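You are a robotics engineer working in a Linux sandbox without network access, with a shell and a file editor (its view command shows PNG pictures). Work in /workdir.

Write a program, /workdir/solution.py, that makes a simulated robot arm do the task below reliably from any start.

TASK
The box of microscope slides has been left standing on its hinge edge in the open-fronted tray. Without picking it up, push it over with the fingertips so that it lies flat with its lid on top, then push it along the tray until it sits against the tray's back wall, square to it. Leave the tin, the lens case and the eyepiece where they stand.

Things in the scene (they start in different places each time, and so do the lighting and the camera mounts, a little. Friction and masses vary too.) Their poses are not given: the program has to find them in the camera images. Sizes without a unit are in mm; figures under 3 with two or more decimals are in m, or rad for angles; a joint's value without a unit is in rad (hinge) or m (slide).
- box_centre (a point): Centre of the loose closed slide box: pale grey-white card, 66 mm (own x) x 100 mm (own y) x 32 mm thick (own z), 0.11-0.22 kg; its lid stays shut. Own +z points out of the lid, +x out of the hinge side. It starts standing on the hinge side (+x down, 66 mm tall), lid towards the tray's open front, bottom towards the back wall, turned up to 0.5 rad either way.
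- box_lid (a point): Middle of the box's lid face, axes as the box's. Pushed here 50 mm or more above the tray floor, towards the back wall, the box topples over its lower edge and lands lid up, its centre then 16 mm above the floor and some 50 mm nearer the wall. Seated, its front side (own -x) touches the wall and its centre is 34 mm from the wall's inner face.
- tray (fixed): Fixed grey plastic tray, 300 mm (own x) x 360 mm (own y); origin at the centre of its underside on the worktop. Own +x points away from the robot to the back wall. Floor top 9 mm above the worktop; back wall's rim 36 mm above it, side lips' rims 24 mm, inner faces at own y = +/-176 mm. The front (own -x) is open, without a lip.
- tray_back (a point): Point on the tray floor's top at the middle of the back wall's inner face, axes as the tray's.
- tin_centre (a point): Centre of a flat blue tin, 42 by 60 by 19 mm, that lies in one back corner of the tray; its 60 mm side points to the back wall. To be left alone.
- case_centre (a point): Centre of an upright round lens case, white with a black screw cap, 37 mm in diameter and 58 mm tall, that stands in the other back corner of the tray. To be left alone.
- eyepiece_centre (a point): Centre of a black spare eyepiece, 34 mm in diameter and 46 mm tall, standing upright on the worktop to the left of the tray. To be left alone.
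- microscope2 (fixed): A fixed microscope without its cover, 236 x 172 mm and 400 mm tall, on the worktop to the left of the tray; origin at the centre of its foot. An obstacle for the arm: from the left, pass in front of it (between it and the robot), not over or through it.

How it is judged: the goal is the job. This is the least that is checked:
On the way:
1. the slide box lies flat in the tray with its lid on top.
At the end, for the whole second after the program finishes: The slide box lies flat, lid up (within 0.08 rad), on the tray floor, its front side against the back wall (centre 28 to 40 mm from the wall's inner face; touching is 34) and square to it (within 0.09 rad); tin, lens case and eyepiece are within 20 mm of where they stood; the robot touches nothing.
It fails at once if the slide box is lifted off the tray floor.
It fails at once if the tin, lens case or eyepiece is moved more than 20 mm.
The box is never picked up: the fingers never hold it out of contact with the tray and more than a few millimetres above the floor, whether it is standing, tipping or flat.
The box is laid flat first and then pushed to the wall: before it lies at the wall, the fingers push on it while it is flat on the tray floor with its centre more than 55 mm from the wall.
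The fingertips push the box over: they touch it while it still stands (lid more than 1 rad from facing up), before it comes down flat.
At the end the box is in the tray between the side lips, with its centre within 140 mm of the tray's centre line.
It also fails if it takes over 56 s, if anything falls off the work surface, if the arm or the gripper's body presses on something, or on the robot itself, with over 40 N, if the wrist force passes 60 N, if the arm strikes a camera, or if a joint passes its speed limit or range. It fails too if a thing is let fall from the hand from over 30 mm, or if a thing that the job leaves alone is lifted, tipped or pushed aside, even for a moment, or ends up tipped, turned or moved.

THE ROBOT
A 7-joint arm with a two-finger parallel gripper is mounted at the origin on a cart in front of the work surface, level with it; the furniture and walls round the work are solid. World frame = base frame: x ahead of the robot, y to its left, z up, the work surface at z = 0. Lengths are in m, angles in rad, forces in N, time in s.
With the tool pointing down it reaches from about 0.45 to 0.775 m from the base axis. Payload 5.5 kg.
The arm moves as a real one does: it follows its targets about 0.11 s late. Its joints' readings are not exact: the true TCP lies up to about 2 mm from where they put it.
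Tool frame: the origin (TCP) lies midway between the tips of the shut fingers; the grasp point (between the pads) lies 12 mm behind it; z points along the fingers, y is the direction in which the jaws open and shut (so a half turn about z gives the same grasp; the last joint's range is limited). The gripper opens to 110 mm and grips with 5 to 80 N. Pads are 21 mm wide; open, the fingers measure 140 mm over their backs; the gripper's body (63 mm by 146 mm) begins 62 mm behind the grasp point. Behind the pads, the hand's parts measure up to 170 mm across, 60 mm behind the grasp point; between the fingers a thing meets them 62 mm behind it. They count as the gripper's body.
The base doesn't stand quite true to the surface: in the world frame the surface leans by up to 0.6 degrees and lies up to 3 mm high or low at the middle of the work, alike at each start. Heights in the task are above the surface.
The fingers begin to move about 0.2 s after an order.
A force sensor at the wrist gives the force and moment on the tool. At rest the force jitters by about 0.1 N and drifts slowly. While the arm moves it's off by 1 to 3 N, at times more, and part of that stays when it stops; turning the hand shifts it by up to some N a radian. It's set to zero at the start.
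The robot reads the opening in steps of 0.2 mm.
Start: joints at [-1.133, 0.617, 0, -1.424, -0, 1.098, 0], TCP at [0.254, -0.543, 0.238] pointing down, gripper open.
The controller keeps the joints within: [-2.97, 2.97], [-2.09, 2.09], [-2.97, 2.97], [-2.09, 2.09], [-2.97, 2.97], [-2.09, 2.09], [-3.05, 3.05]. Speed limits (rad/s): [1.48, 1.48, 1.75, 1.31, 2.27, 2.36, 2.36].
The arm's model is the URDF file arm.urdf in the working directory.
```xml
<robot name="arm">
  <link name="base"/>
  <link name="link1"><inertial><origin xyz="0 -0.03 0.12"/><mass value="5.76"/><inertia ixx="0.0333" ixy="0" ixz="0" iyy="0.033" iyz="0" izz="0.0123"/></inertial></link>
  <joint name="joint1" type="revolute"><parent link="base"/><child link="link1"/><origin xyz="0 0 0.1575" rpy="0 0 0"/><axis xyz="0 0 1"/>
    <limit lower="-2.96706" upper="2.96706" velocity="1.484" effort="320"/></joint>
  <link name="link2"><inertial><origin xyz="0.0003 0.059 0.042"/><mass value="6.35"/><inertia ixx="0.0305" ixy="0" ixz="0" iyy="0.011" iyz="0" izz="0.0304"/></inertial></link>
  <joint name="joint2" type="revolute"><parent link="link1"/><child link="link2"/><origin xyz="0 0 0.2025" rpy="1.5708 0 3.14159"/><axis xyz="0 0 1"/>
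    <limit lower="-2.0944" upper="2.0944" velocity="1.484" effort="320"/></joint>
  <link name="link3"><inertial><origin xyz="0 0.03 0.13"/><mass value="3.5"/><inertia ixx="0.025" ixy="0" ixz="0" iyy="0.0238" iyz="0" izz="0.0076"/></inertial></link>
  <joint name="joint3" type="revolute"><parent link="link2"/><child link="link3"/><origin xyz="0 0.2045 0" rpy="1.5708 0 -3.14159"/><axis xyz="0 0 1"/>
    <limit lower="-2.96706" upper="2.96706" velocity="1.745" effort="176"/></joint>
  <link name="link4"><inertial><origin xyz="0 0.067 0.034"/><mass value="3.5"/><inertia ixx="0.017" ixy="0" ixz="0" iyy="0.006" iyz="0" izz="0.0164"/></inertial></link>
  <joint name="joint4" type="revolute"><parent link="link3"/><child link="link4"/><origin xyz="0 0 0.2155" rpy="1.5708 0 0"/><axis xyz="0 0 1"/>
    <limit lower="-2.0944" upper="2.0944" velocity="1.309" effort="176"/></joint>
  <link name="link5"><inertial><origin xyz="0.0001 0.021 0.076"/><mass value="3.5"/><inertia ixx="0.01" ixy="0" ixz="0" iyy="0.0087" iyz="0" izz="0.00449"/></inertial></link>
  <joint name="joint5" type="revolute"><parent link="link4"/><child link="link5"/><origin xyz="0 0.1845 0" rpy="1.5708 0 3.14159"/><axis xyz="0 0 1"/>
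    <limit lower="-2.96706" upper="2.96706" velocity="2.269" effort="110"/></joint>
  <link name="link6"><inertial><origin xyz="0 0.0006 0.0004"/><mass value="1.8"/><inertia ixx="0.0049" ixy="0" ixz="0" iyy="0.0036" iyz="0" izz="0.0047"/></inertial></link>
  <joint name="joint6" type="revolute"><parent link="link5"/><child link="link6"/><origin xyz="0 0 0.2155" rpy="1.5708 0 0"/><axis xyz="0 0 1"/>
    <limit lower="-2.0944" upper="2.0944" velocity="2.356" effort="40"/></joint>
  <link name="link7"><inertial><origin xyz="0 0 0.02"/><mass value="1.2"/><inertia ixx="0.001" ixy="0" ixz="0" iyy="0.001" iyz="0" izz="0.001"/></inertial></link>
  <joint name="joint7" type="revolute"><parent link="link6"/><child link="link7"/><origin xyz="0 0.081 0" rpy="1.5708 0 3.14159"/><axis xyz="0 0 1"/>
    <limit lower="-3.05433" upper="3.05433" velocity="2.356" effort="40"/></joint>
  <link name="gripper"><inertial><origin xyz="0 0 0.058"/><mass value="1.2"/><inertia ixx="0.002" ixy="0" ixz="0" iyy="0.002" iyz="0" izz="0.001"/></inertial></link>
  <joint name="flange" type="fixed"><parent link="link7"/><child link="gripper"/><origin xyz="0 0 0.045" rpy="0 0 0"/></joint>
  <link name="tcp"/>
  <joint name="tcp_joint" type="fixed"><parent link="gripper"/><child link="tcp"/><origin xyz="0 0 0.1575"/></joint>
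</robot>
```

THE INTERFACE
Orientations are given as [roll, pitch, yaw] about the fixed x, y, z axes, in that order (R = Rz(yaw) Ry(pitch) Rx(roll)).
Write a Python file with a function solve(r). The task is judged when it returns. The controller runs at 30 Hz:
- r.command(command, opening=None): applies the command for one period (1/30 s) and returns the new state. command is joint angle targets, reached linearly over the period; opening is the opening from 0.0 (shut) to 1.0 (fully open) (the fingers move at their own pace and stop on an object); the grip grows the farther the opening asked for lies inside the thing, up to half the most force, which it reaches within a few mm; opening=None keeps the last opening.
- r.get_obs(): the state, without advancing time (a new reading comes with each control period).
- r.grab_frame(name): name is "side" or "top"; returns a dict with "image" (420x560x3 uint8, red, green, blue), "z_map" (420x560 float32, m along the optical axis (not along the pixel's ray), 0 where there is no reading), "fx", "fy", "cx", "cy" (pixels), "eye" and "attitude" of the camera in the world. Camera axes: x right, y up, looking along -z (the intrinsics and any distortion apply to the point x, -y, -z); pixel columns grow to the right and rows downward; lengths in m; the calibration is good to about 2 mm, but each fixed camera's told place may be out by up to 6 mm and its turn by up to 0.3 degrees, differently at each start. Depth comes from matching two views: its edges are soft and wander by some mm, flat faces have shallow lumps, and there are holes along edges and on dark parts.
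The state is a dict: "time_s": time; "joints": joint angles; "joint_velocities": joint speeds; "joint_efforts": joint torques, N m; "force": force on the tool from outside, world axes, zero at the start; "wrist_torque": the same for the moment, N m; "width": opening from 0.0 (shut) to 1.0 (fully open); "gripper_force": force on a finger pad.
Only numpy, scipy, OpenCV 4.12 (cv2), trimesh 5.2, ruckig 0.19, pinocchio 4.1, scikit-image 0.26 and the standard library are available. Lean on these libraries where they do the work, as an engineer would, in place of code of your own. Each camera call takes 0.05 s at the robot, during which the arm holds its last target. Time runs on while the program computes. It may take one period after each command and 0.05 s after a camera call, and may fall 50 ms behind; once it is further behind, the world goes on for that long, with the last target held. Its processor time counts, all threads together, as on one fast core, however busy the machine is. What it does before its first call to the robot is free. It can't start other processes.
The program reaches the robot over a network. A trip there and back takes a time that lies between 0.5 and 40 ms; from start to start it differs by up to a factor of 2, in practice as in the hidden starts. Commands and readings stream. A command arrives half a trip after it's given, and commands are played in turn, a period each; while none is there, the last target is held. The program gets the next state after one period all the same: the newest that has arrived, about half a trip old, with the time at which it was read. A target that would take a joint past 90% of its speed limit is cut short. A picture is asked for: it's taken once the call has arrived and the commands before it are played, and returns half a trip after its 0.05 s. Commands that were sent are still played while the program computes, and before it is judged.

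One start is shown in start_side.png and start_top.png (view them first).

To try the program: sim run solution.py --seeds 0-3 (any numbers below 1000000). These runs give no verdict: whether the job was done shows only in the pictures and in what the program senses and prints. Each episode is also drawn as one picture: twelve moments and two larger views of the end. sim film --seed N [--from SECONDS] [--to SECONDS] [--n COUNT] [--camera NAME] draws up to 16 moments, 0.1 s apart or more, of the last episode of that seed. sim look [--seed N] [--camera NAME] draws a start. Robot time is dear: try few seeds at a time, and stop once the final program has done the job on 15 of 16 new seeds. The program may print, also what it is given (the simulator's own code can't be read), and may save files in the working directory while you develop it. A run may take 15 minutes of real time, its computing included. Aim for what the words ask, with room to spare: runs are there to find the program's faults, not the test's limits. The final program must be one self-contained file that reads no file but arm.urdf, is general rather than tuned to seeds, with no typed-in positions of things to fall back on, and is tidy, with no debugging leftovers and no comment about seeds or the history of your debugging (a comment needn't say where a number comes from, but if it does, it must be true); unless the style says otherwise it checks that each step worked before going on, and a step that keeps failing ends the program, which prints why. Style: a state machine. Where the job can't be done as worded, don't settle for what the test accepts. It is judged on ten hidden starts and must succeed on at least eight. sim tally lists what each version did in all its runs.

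```bash
cd /workdir; ls -la; sim --help; nproc
```

View /workdir/start_side.png

View /workdir/start_top.png

```text
total 532
drwxr-xr-x  3 agent agent   4096 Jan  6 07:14 .
drwxr-xr-x 23 root  root    4096 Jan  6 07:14 ..
-rw-r--r--  1 agent agent   3287 Jan  1  1970 arm.urdf
drwxr-xr-x  2 agent agent   4096 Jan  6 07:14 pics
-rw-r--r--  1 agent agent 297767 Jan  1  1970 start_side.png
-rw-r--r--  1 agent agent 226778 Jan  1  1970 start_top.png
usage: sim [-h] {run,look,film,tally} ...

positional arguments:
  {run,look,film,tally}

options:
  -h, --help            show this help message and exit
4
```

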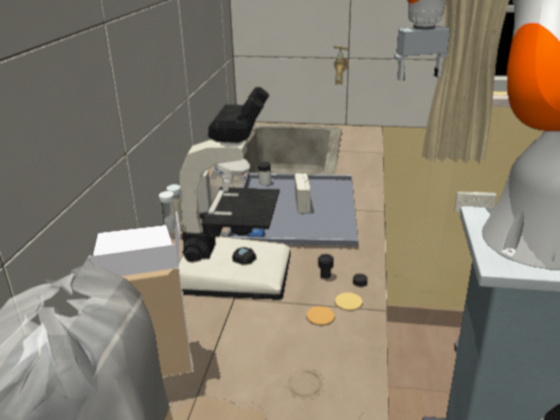

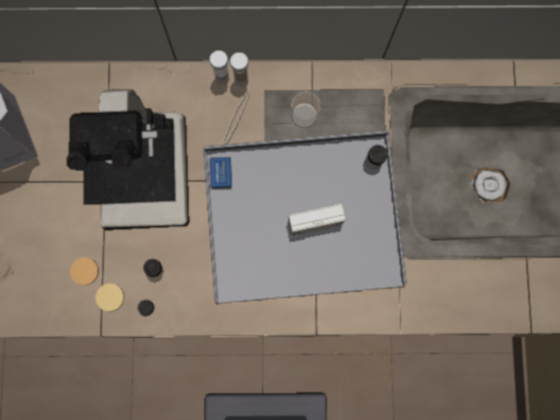

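```bash
cd /workdir; sim run --help; sim look --help; sim film --help; cat > cap.py <<'E'
import numpy as np, pickle, time, os
def solve(r):
    o=r.get_obs(); print(o)
    d={n:[r.grab_frame(n) for _ in range(3)] for n in('top','side')}
    for n in d: print(n,{k:v for k,v in d[n][0].items() if k not in('image','z_map')})
    os.makedirs('data',exist_ok=True)
    pickle.dump(d,open('data/cap_%d.pkl'%(time.time_ns()//1000),'wb'))
    print(r.get_obs()['time_s'])
E
sim run cap.py --seeds 0-5; ls data pics
```

```text
usage: sim run [-h] [--seeds SEEDS] [--film] program

positional arguments:
  program

options:
  -h, --help     show this help message and exit
  --seeds SEEDS
  --film
usage: sim look [-h] [--seed SEED] [--camera CAMERA]

options:
  -h, --help       show this help message and exit
  --seed SEED
  --camera CAMERA
usage: sim film [-h] [--seed SEED] [--from START] [--to STOP] [--n N]
                [--camera CAMERA]

options:
  -h, --help       show this help message and exit
  --seed SEED
  --from START
  --to STOP
  --n N
  --camera CAMERA
seed 0: ran (1.62 s)
  peaks (forces smoothed over 0.04 s; joint_speed as a share of its limit): {'wrist_N': 0.02, 'joint_speed': 0.0}
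  printed:
    {'time_s': 0.0, 'joints': array([-1.13300300e+00,  6.17298629e-01,  5.63816099e-06, -1.42439840e+00,
           -4.09661008e-08,  1.09829289e+00,  5.58324655e-06]), 'joint_velocities': array([-0.00066209, -0.00056783, -0.00084674, -0.0006511 ,  0.00057132,
            0.00085184,  0.00015729]), 'joint_efforts': array([ 2.59740812e-01, -6.04670769e+01, -3.97414381e-01,  2.45773411e+01,
           -6.24011488e-01,  3.74549896e-02,  1.11619392e-02]), 'force': array([0., 0., 0.]), 'wrist_torque': array([-0.00266024, -0.00172074, -0.00400142]), 'gripper_force': 0.0, 'width': 1.000045248868778}
    top {'fx': 718.6172471969048, 'fy': 718.6172471969048, 'cx': 272.62932093844387, 'cy': 208.47895525744573, 'eye': array([0.38684572, 0.01939317, 1.35593387]), 'attitude': array([ 0.1562344 , -0.0111957 , -1.56817287])}
    side {'fx': 542.5186777878218, 'fy': 542.5186777878218, 'cx': 287.48140347714354, 'cy': 205.1738492677149, 'eye': array([0.37202599, 1.15771391, 0.64136387]), 'attitude': array([ 1.11661921,  0.01029642, -2.9785649 ])}
    0.325
seed 1: ran (1.63 s)
  peaks (forces smoothed over 0.04 s; joint_speed as a share of its limit): {'wrist_N': 0.02, 'joint_speed': 0.0}
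  printed:
    {'time_s': 0.0, 'joints': array([-1.13299946e+00,  6.17301873e-01,  7.01089376e-07, -1.42440192e+00,
            9.59086390e-07,  1.09830226e+00, -1.41414380e-06]), 'joint_velocities': array([-5.38778217e-04, -2.54676425e-04,  7.62049065e-04,  7.83768772e-05,
            6.77172132e-04,  2.11779700e-04,  3.98876217e-04]), 'joint_efforts': array([ 2.61385338e-01, -6.04548401e+01, -3.91531689e-01,  2.45919077e+01,
           -6.13111073e-01,  4.21547906e-02,  1.09703434e-02]), 'force': array([0., 0., 0.]), 'wrist_torque': array([ 0.00394864, -0.00903432,  0.00267289]), 'gripper_force': 0.0, 'width': 1.000045248868778}
    top {'fx': 718.6172471969048, 'fy': 718.6172471969048, 'cx': 272.62932093844387, 'cy': 208.47895525744573, 'eye': array([0.38661858, 0.00866246, 1.35154715]), 'attitude': array([ 0.13195368, -0.01317292, -1.58994754])}
    side {'fx': 542.5186777878218, 'fy': 542.5186777878218, 'cx': 287.48140347714354, 'cy': 205.1738492677149, 'eye': array([0.38962591, 1.16291507, 0.66450697]), 'attitude': array([ 1.09804755,  0.00508716, -2.99520936])}
    0.3333
seed 2: ran (1.63 s)
  peaks (forces smoothed over 0.04 s; joint_speed as a share of its limit): {'wrist_N': 0.02, 'joint_speed': 0.0}
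  printed:
    {'time_s': 0.0, 'joints': array([-1.13299469e+00,  6.17301995e-01,  2.97797886e-06, -1.42439873e+00,
           -2.89252582e-06,  1.09830510e+00,  9.45162866e-07]), 'joint_velocities': array([ 7.06797378e-04,  8.17640172e-05,  3.56949206e-04, -1.26584951e-03,
            5.73077529e-04, -2.18477583e-04,  1.38219066e-04]), 'joint_efforts': array([ 2.59520055e-01, -6.04660721e+01, -4.09820603e-01,  2.45772076e+01,
           -6.20659077e-01,  3.82854860e-02, -2.07412983e-03]), 'force': array([0., 0., 0.]), 'wrist_torque': array([ 0.00099445,  0.00518812, -0.00282565]), 'gripper_force': 0.0, 'width': 1.000045248868778}
    top {'fx': 718.6172471969048, 'fy': 718.6172471969048, 'cx': 272.62932093844387, 'cy': 208.47895525744573, 'eye': array([0.37291247, 0.00139932, 1.38049342]), 'attitude': array([ 0.15218962, -0.00177058, -1.59994147])}
    side {'fx': 542.5186777878218, 'fy': 542.5186777878218, 'cx': 287.48140347714354, 'cy': 205.1738492677149, 'eye': array([0.39470126, 1.15781818, 0.65963608]), 'attitude': array([ 1.10069883,  0.02057842, -2.97921802])}
    0.3333
seed 3: ran (1.63 s)
  peaks (forces smoothed over 0.04 s; joint_speed as a share of its limit): {'wrist_N': 0.02, 'joint_speed': 0.0}
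  printed:
    {'time_s': 0.0, 'joints': array([-1.13299813e+00,  6.17301358e-01, -5.57914686e-07, -1.42439913e+00,
            5.72376994e-06,  1.09830039e+00,  2.06147693e-06]), 'joint_velocities': array([ 2.66640508e-04,  2.48186416e-04, -3.14792915e-04, -1.06951793e-03,
            1.64546986e-04, -9.41352618e-04,  2.82547779e-05]), 'joint_efforts': array([ 2.71943630e-01, -6.04608465e+01, -4.03431888e-01,  2.45660323e+01,
           -6.20977212e-01,  4.53880507e-02,  1.35242226e-02]), 'force': array([0., 0., 0.]), 'wrist_torque': array([-0.002628  , -0.00365339, -0.00558666]), 'gripper_force': 0.0, 'width': 1.000045248868778}
    top {'fx': 718.6172471969048, 'fy': 718.6172471969048, 'cx': 272.62932093844387, 'cy': 208.47895525744573, 'eye': array([3.88158918e-01, 9.27195804e-04, 1.37540279e+00]), 'attitude': array([ 0.13905773, -0.00460315, -1.58319367])}
    side {'fx': 542.5186777878218, 'fy': 542.5186777878218, 'cx': 287.48140347714354, 'cy': 205.1738492677149, 'eye': array([0.37165138, 1.15533176, 0.65637246]), 'attitude': array([ 1.09609407, -0.02695186, -2.94641596])}
    0.3333
seed 4: ran (1.64 s)
  peaks (forces smoothed over 0.04 s; joint_speed as a share of its limit): {'wrist_N': 0.02, 'joint_speed': 0.0}
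  printed:
    {'time_s': 0.0, 'joints': array([-1.13299862e+00,  6.17302022e-01,  1.97829727e-06, -1.42439629e+00,
            1.69756280e-06,  1.09830015e+00, -5.62087661e-06]), 'joint_velocities': array([-6.26537546e-05, -5.93062979e-04, -5.35506897e-04, -4.52233921e-04,
            4.87953190e-04, -5.97197113e-04,  2.60684513e-05]), 'joint_efforts': array([ 2.63911455e-01, -6.04759754e+01, -4.07903623e-01,  2.45794517e+01,
           -6.26543899e-01,  5.43950270e-02, -5.03850097e-03]), 'force': array([0., 0., 0.]), 'wrist_torque': array([ 0.01037677, -0.00745303,  0.01114346]), 'gripper_force': 0.0, 'width': 1.000045248868778}
    top {'fx': 718.6172471969048, 'fy': 718.6172471969048, 'cx': 272.62932093844387, 'cy': 208.47895525744573, 'eye': array([0.38880607, 0.00683849, 1.34815958]), 'attitude': array([ 0.15859202, -0.01294203, -1.60343352])}
    side {'fx': 542.5186777878218, 'fy': 542.5186777878218, 'cx': 287.48140347714354, 'cy': 205.1738492677149, 'eye': array([0.37864346, 1.16419054, 0.6650659 ]), 'attitude': array([ 1.11164004, -0.02681134, -2.95092681])}
    0.3417
seed 5: ran (1.65 s)
  peaks (forces smoothed over 0.04 s; joint_speed as a share of its limit): {'wrist_N': 0.02, 'joint_speed': 0.0}
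  printed:
    {'time_s': 0.0, 'joints': array([-1.13299786e+00,  6.17298269e-01,  1.05777845e-06, -1.42440453e+00,
            2.37007307e-06,  1.09829570e+00, -6.69311297e-06]), 'joint_velocities': array([-0.00023245, -0.00096608,  0.00010803, -0.00066425,  0.00053623,
           -0.0014918 , -0.00046283]), 'joint_efforts': array([ 2.69015407e-01, -6.04789475e+01, -3.96688372e-01,  2.45603998e+01,
           -6.28752065e-01,  3.52464885e-02,  1.61556056e-02]), 'force': array([0., 0., 0.]), 'wrist_torque': array([-0.00087696,  0.00234733,  0.0037628 ]), 'gripper_force': 0.0, 'width': 1.000045248868778}
    top {'fx': 718.6172471969048, 'fy': 718.6172471969048, 'cx': 272.62932093844387, 'cy': 208.47895525744573, 'eye': array([0.36324801, 0.00729447, 1.37818433]), 'attitude': array([ 0.16395201, -0.01002653, -1.59048529])}
    side {'fx': 542.5186777878218, 'fy': 542.5186777878218, 'cx': 287.48140347714354, 'cy': 205.1738492677149, 'eye': array([0.40057104, 1.15259377, 0.65047164]), 'attitude': array([ 1.09458782,  0.0177643 , -3.00002087])}
    0.35
6 run
data:
cap_1799219707686752.pkl
cap_1799219707707699.pkl
cap_1799219707796533.pkl
cap_1799219707817957.pkl
cap_1799219711731098.pkl
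cap_1799219711807167.pkl

pics:
```

```bash
cd /workdir; cat > viz.py <<'E'
import numpy as np,pickle,glob,cv2
from scipy.spatial.transform import Rotation as Ro
def cloud(f):
    z=f['z_map'];v,u=np.mgrid[:420,:560]
    P=np.stack([(u-f['cx'])/f['fx']*z,-(v-f['cy'])/f['fy']*z,-z],-1)
    return P@Ro.from_euler('xyz',f['attitude']).as_matrix().T+f['eye']
if __name__=='__main__':
  rows=[];srows=[]
  for p in sorted(glob.glob('data/cap*')):
    d=pickle.load(open(p,'rb'));f=d['top'][0];P=cloud(f)
    h=cv2.applyColorMap(np.clip((P[...,2]+.01)/.1*255,0,255).astype('u1'),cv2.COLORMAP_TURBO);h[f['z_map']==0]=0
    a=np.hstack([f['image'][70:340,140:460,::-1],h[70:340,140:460]]);rows.append(cv2.resize(a,None,fx=1.5,fy=1.5,interpolation=cv2.INTER_NEAREST))
    f=d['side'][0];P=cloud(f)
    h=cv2.applyColorMap(np.clip((P[...,2]+.01)/.1*255,0,255).astype('u1'),cv2.COLORMAP_TURBO);h[f['z_map']==0]=0
    a=np.hstack([f['image'][130:300,180:400,::-1],h[130:300,180:400]]);srows.append(cv2.resize(a,None,fx=2,fy=2,interpolation=cv2.INTER_NEAREST))
  cv2.imwrite('t.png',np.vstack([np.hstack(rows[i:i+2]) for i in(0,2,4)]))
  cv2.imwrite('s.png',np.vstack([np.hstack(srows[i:i+2]) for i in(0,2,4)]))
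E
python3 viz.py
```

View /workdir/t.png

View /workdir/s.png

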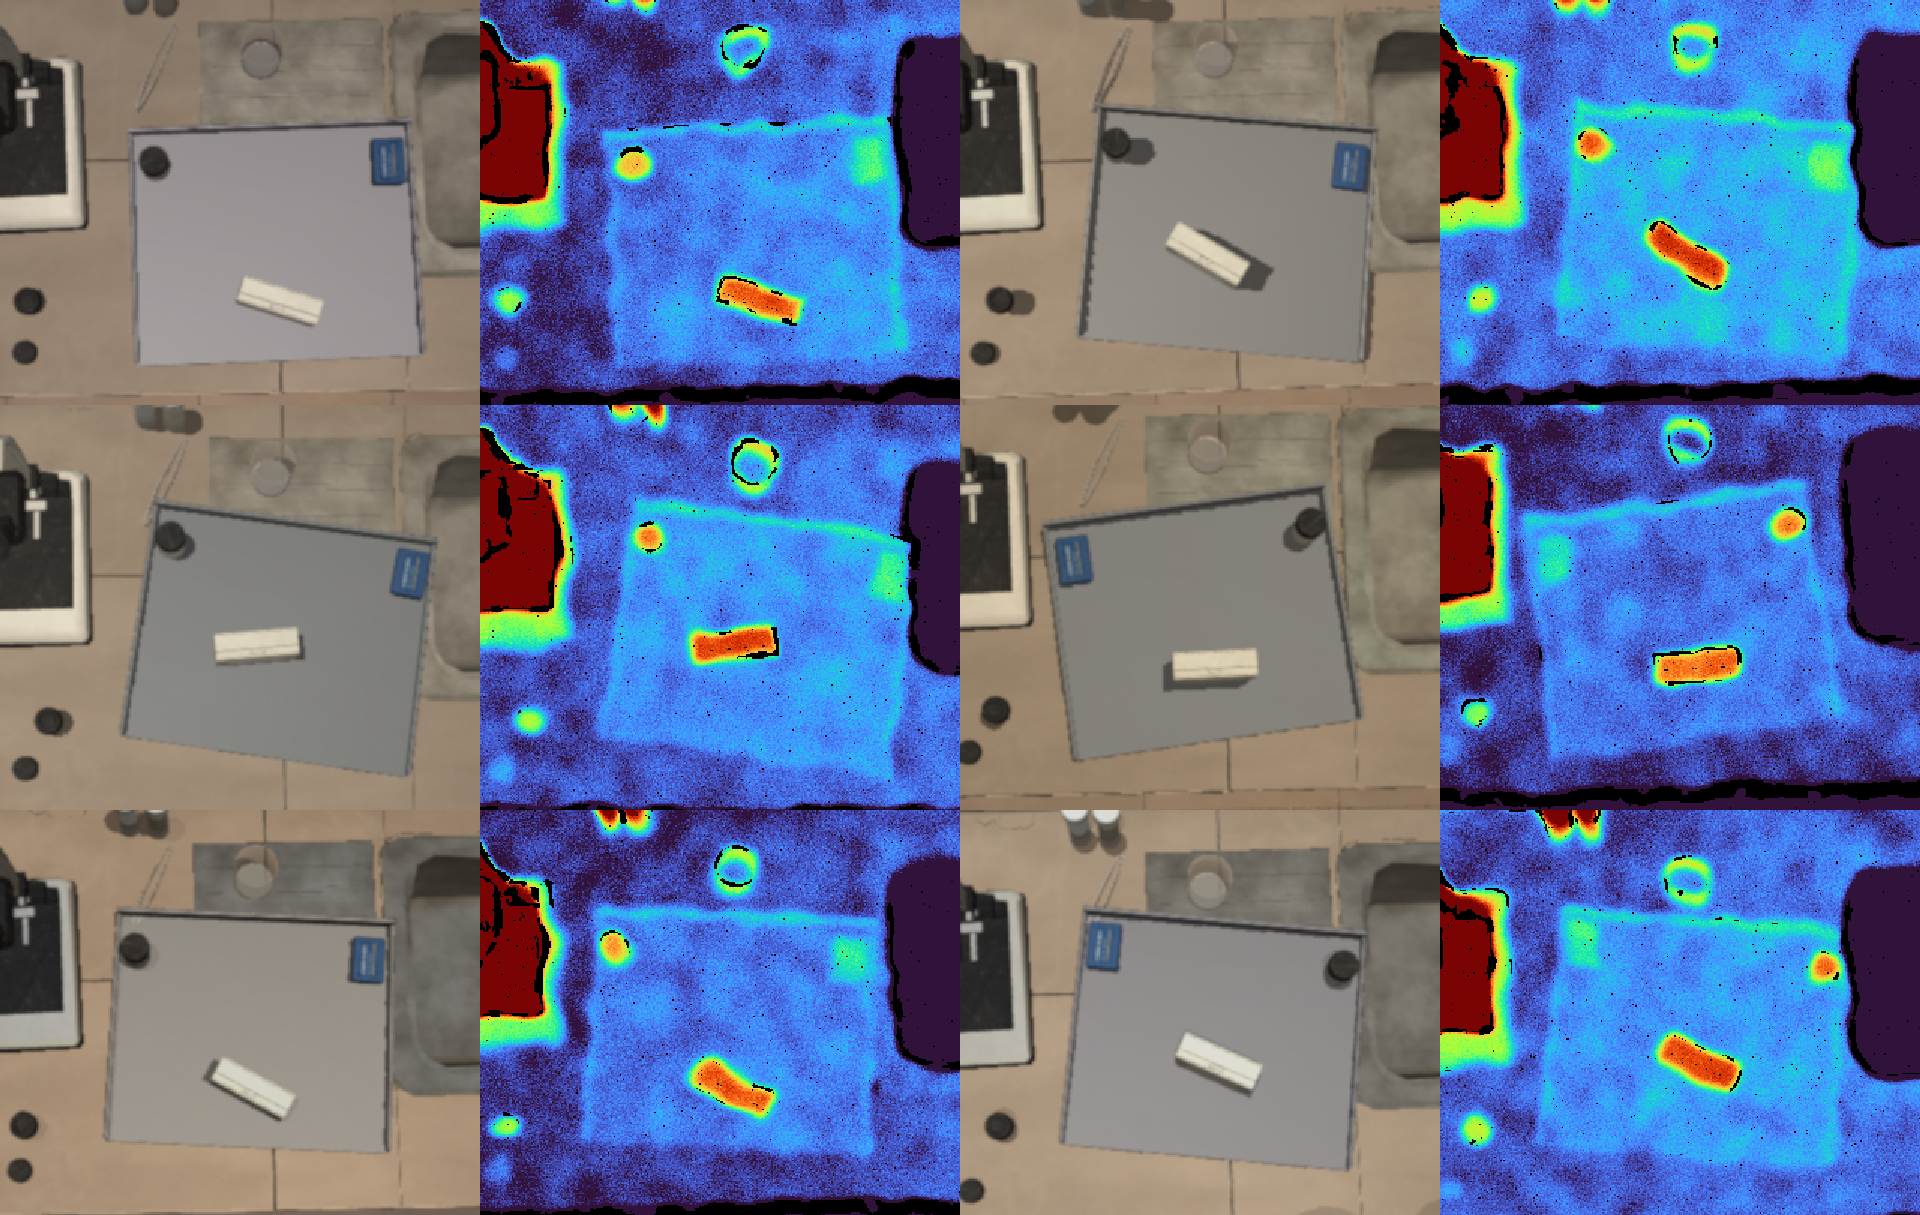

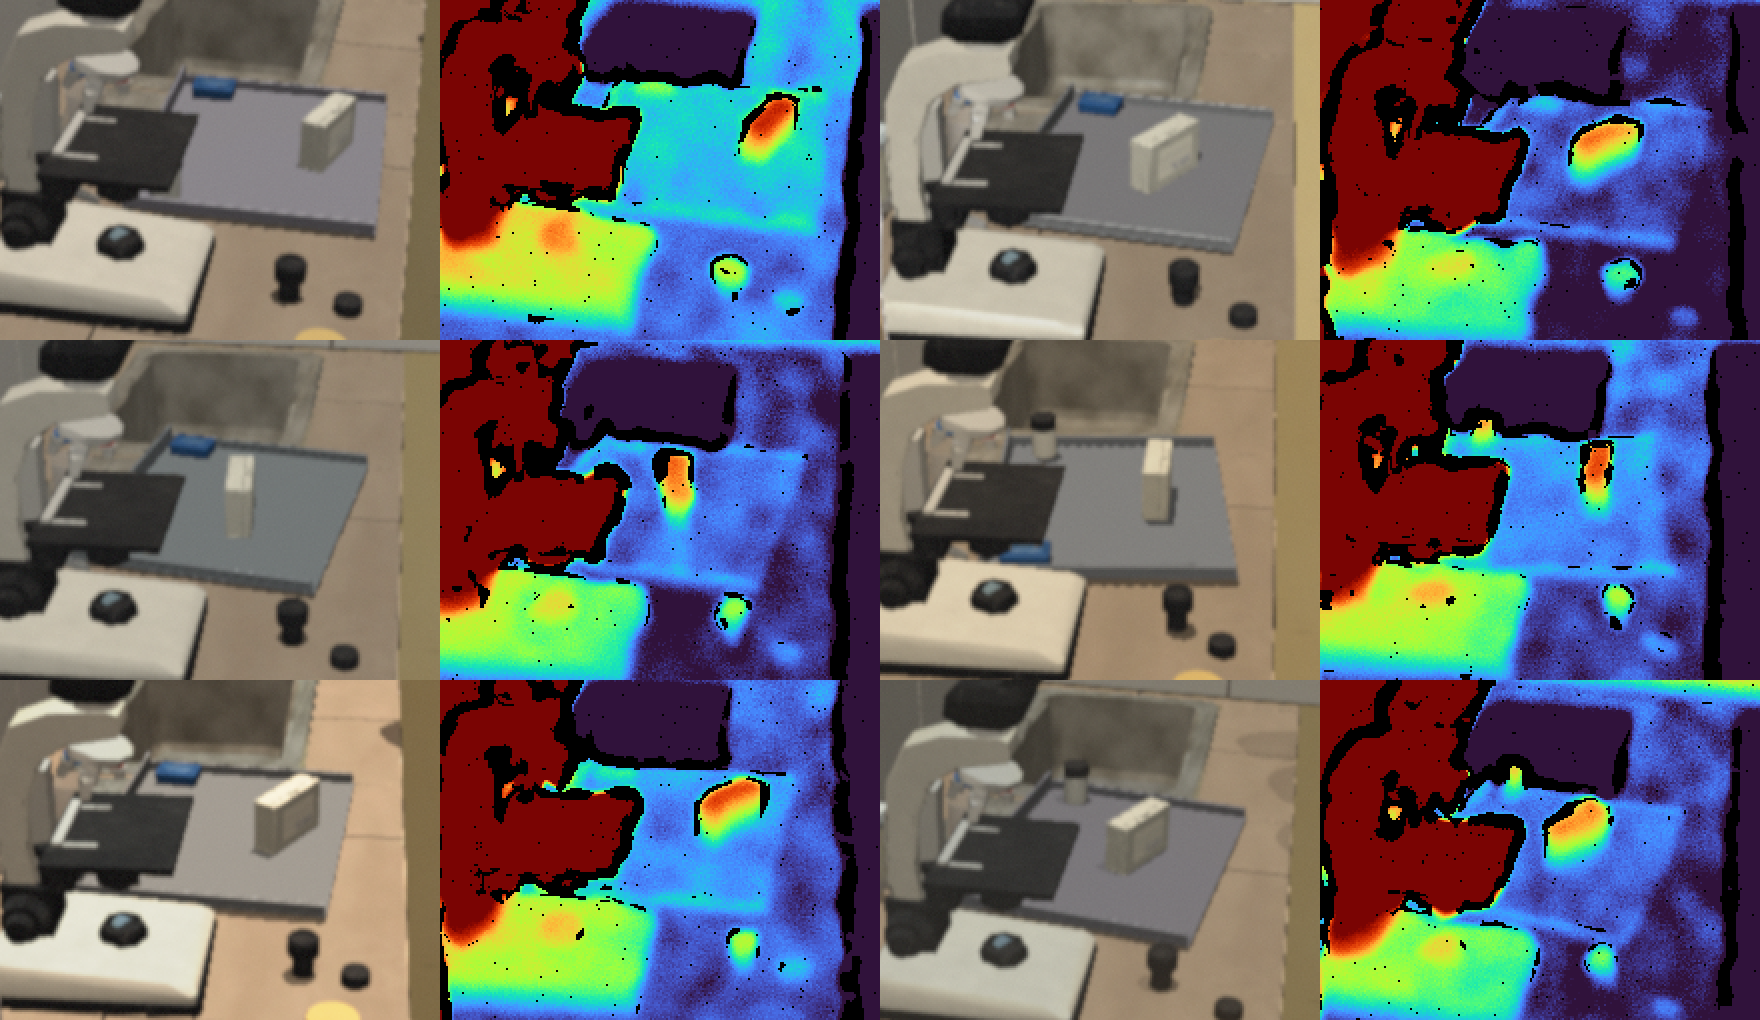

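```bash
cd /workdir; cat > v2.py <<'E'
from viz import *
rows=[]
for p in sorted(glob.glob('data/cap*')):
    d=pickle.load(open(p,'rb'));im=np.mean([f['image'] for f in d['top']],0)
    c=np.log((im[...,2]+8)/(im[...,0]+8))
    h=cv2.applyColorMap(np.clip((c+.5)/.7*255,0,255).astype('u1'),cv2.COLORMAP_TURBO)
    rows.append(h)
    f=d['top'];P=cloud(f[0]);Q=cloud(f[1]);print(np.std((P-Q)[180:220,260:300,2][(f[0]['z_map']*f[1]['z_map'])[180:220,260:300]>0]),np.std(cv2.blur(np.clip((P-Q)[...,2],-.01,.01),(9,9))[180:220,260:300]), np.median(P[180:200,260:320],(0,1)))
cv2.imwrite('t.png',np.vstack([np.hstack(rows[i:i+3]) for i in(0,3)]))
E
python3 v2.py
```

View /workdir/t.png

```text
0.00466501136363284 0.0019838068803096185 [ 0.61629276 -0.04002369  0.00625305]
0.0044329707839723025 0.0018301939328954923 [ 0.61856699 -0.04024468  0.01358934]
0.004620988146464099 0.0019817335626428584 [ 0.63537918 -0.02625582  0.0107948 ]
0.004172977619682254 0.0013561589917257554 [ 0.60111791 -0.0452705   0.00143679]
0.004350836275128526 0.0015199631586771704 [ 0.62701606 -0.04385434  0.00496019]
0.00475803196686325 0.0020252632859067963 [ 0.63781203 -0.05056402  0.00866834]
```

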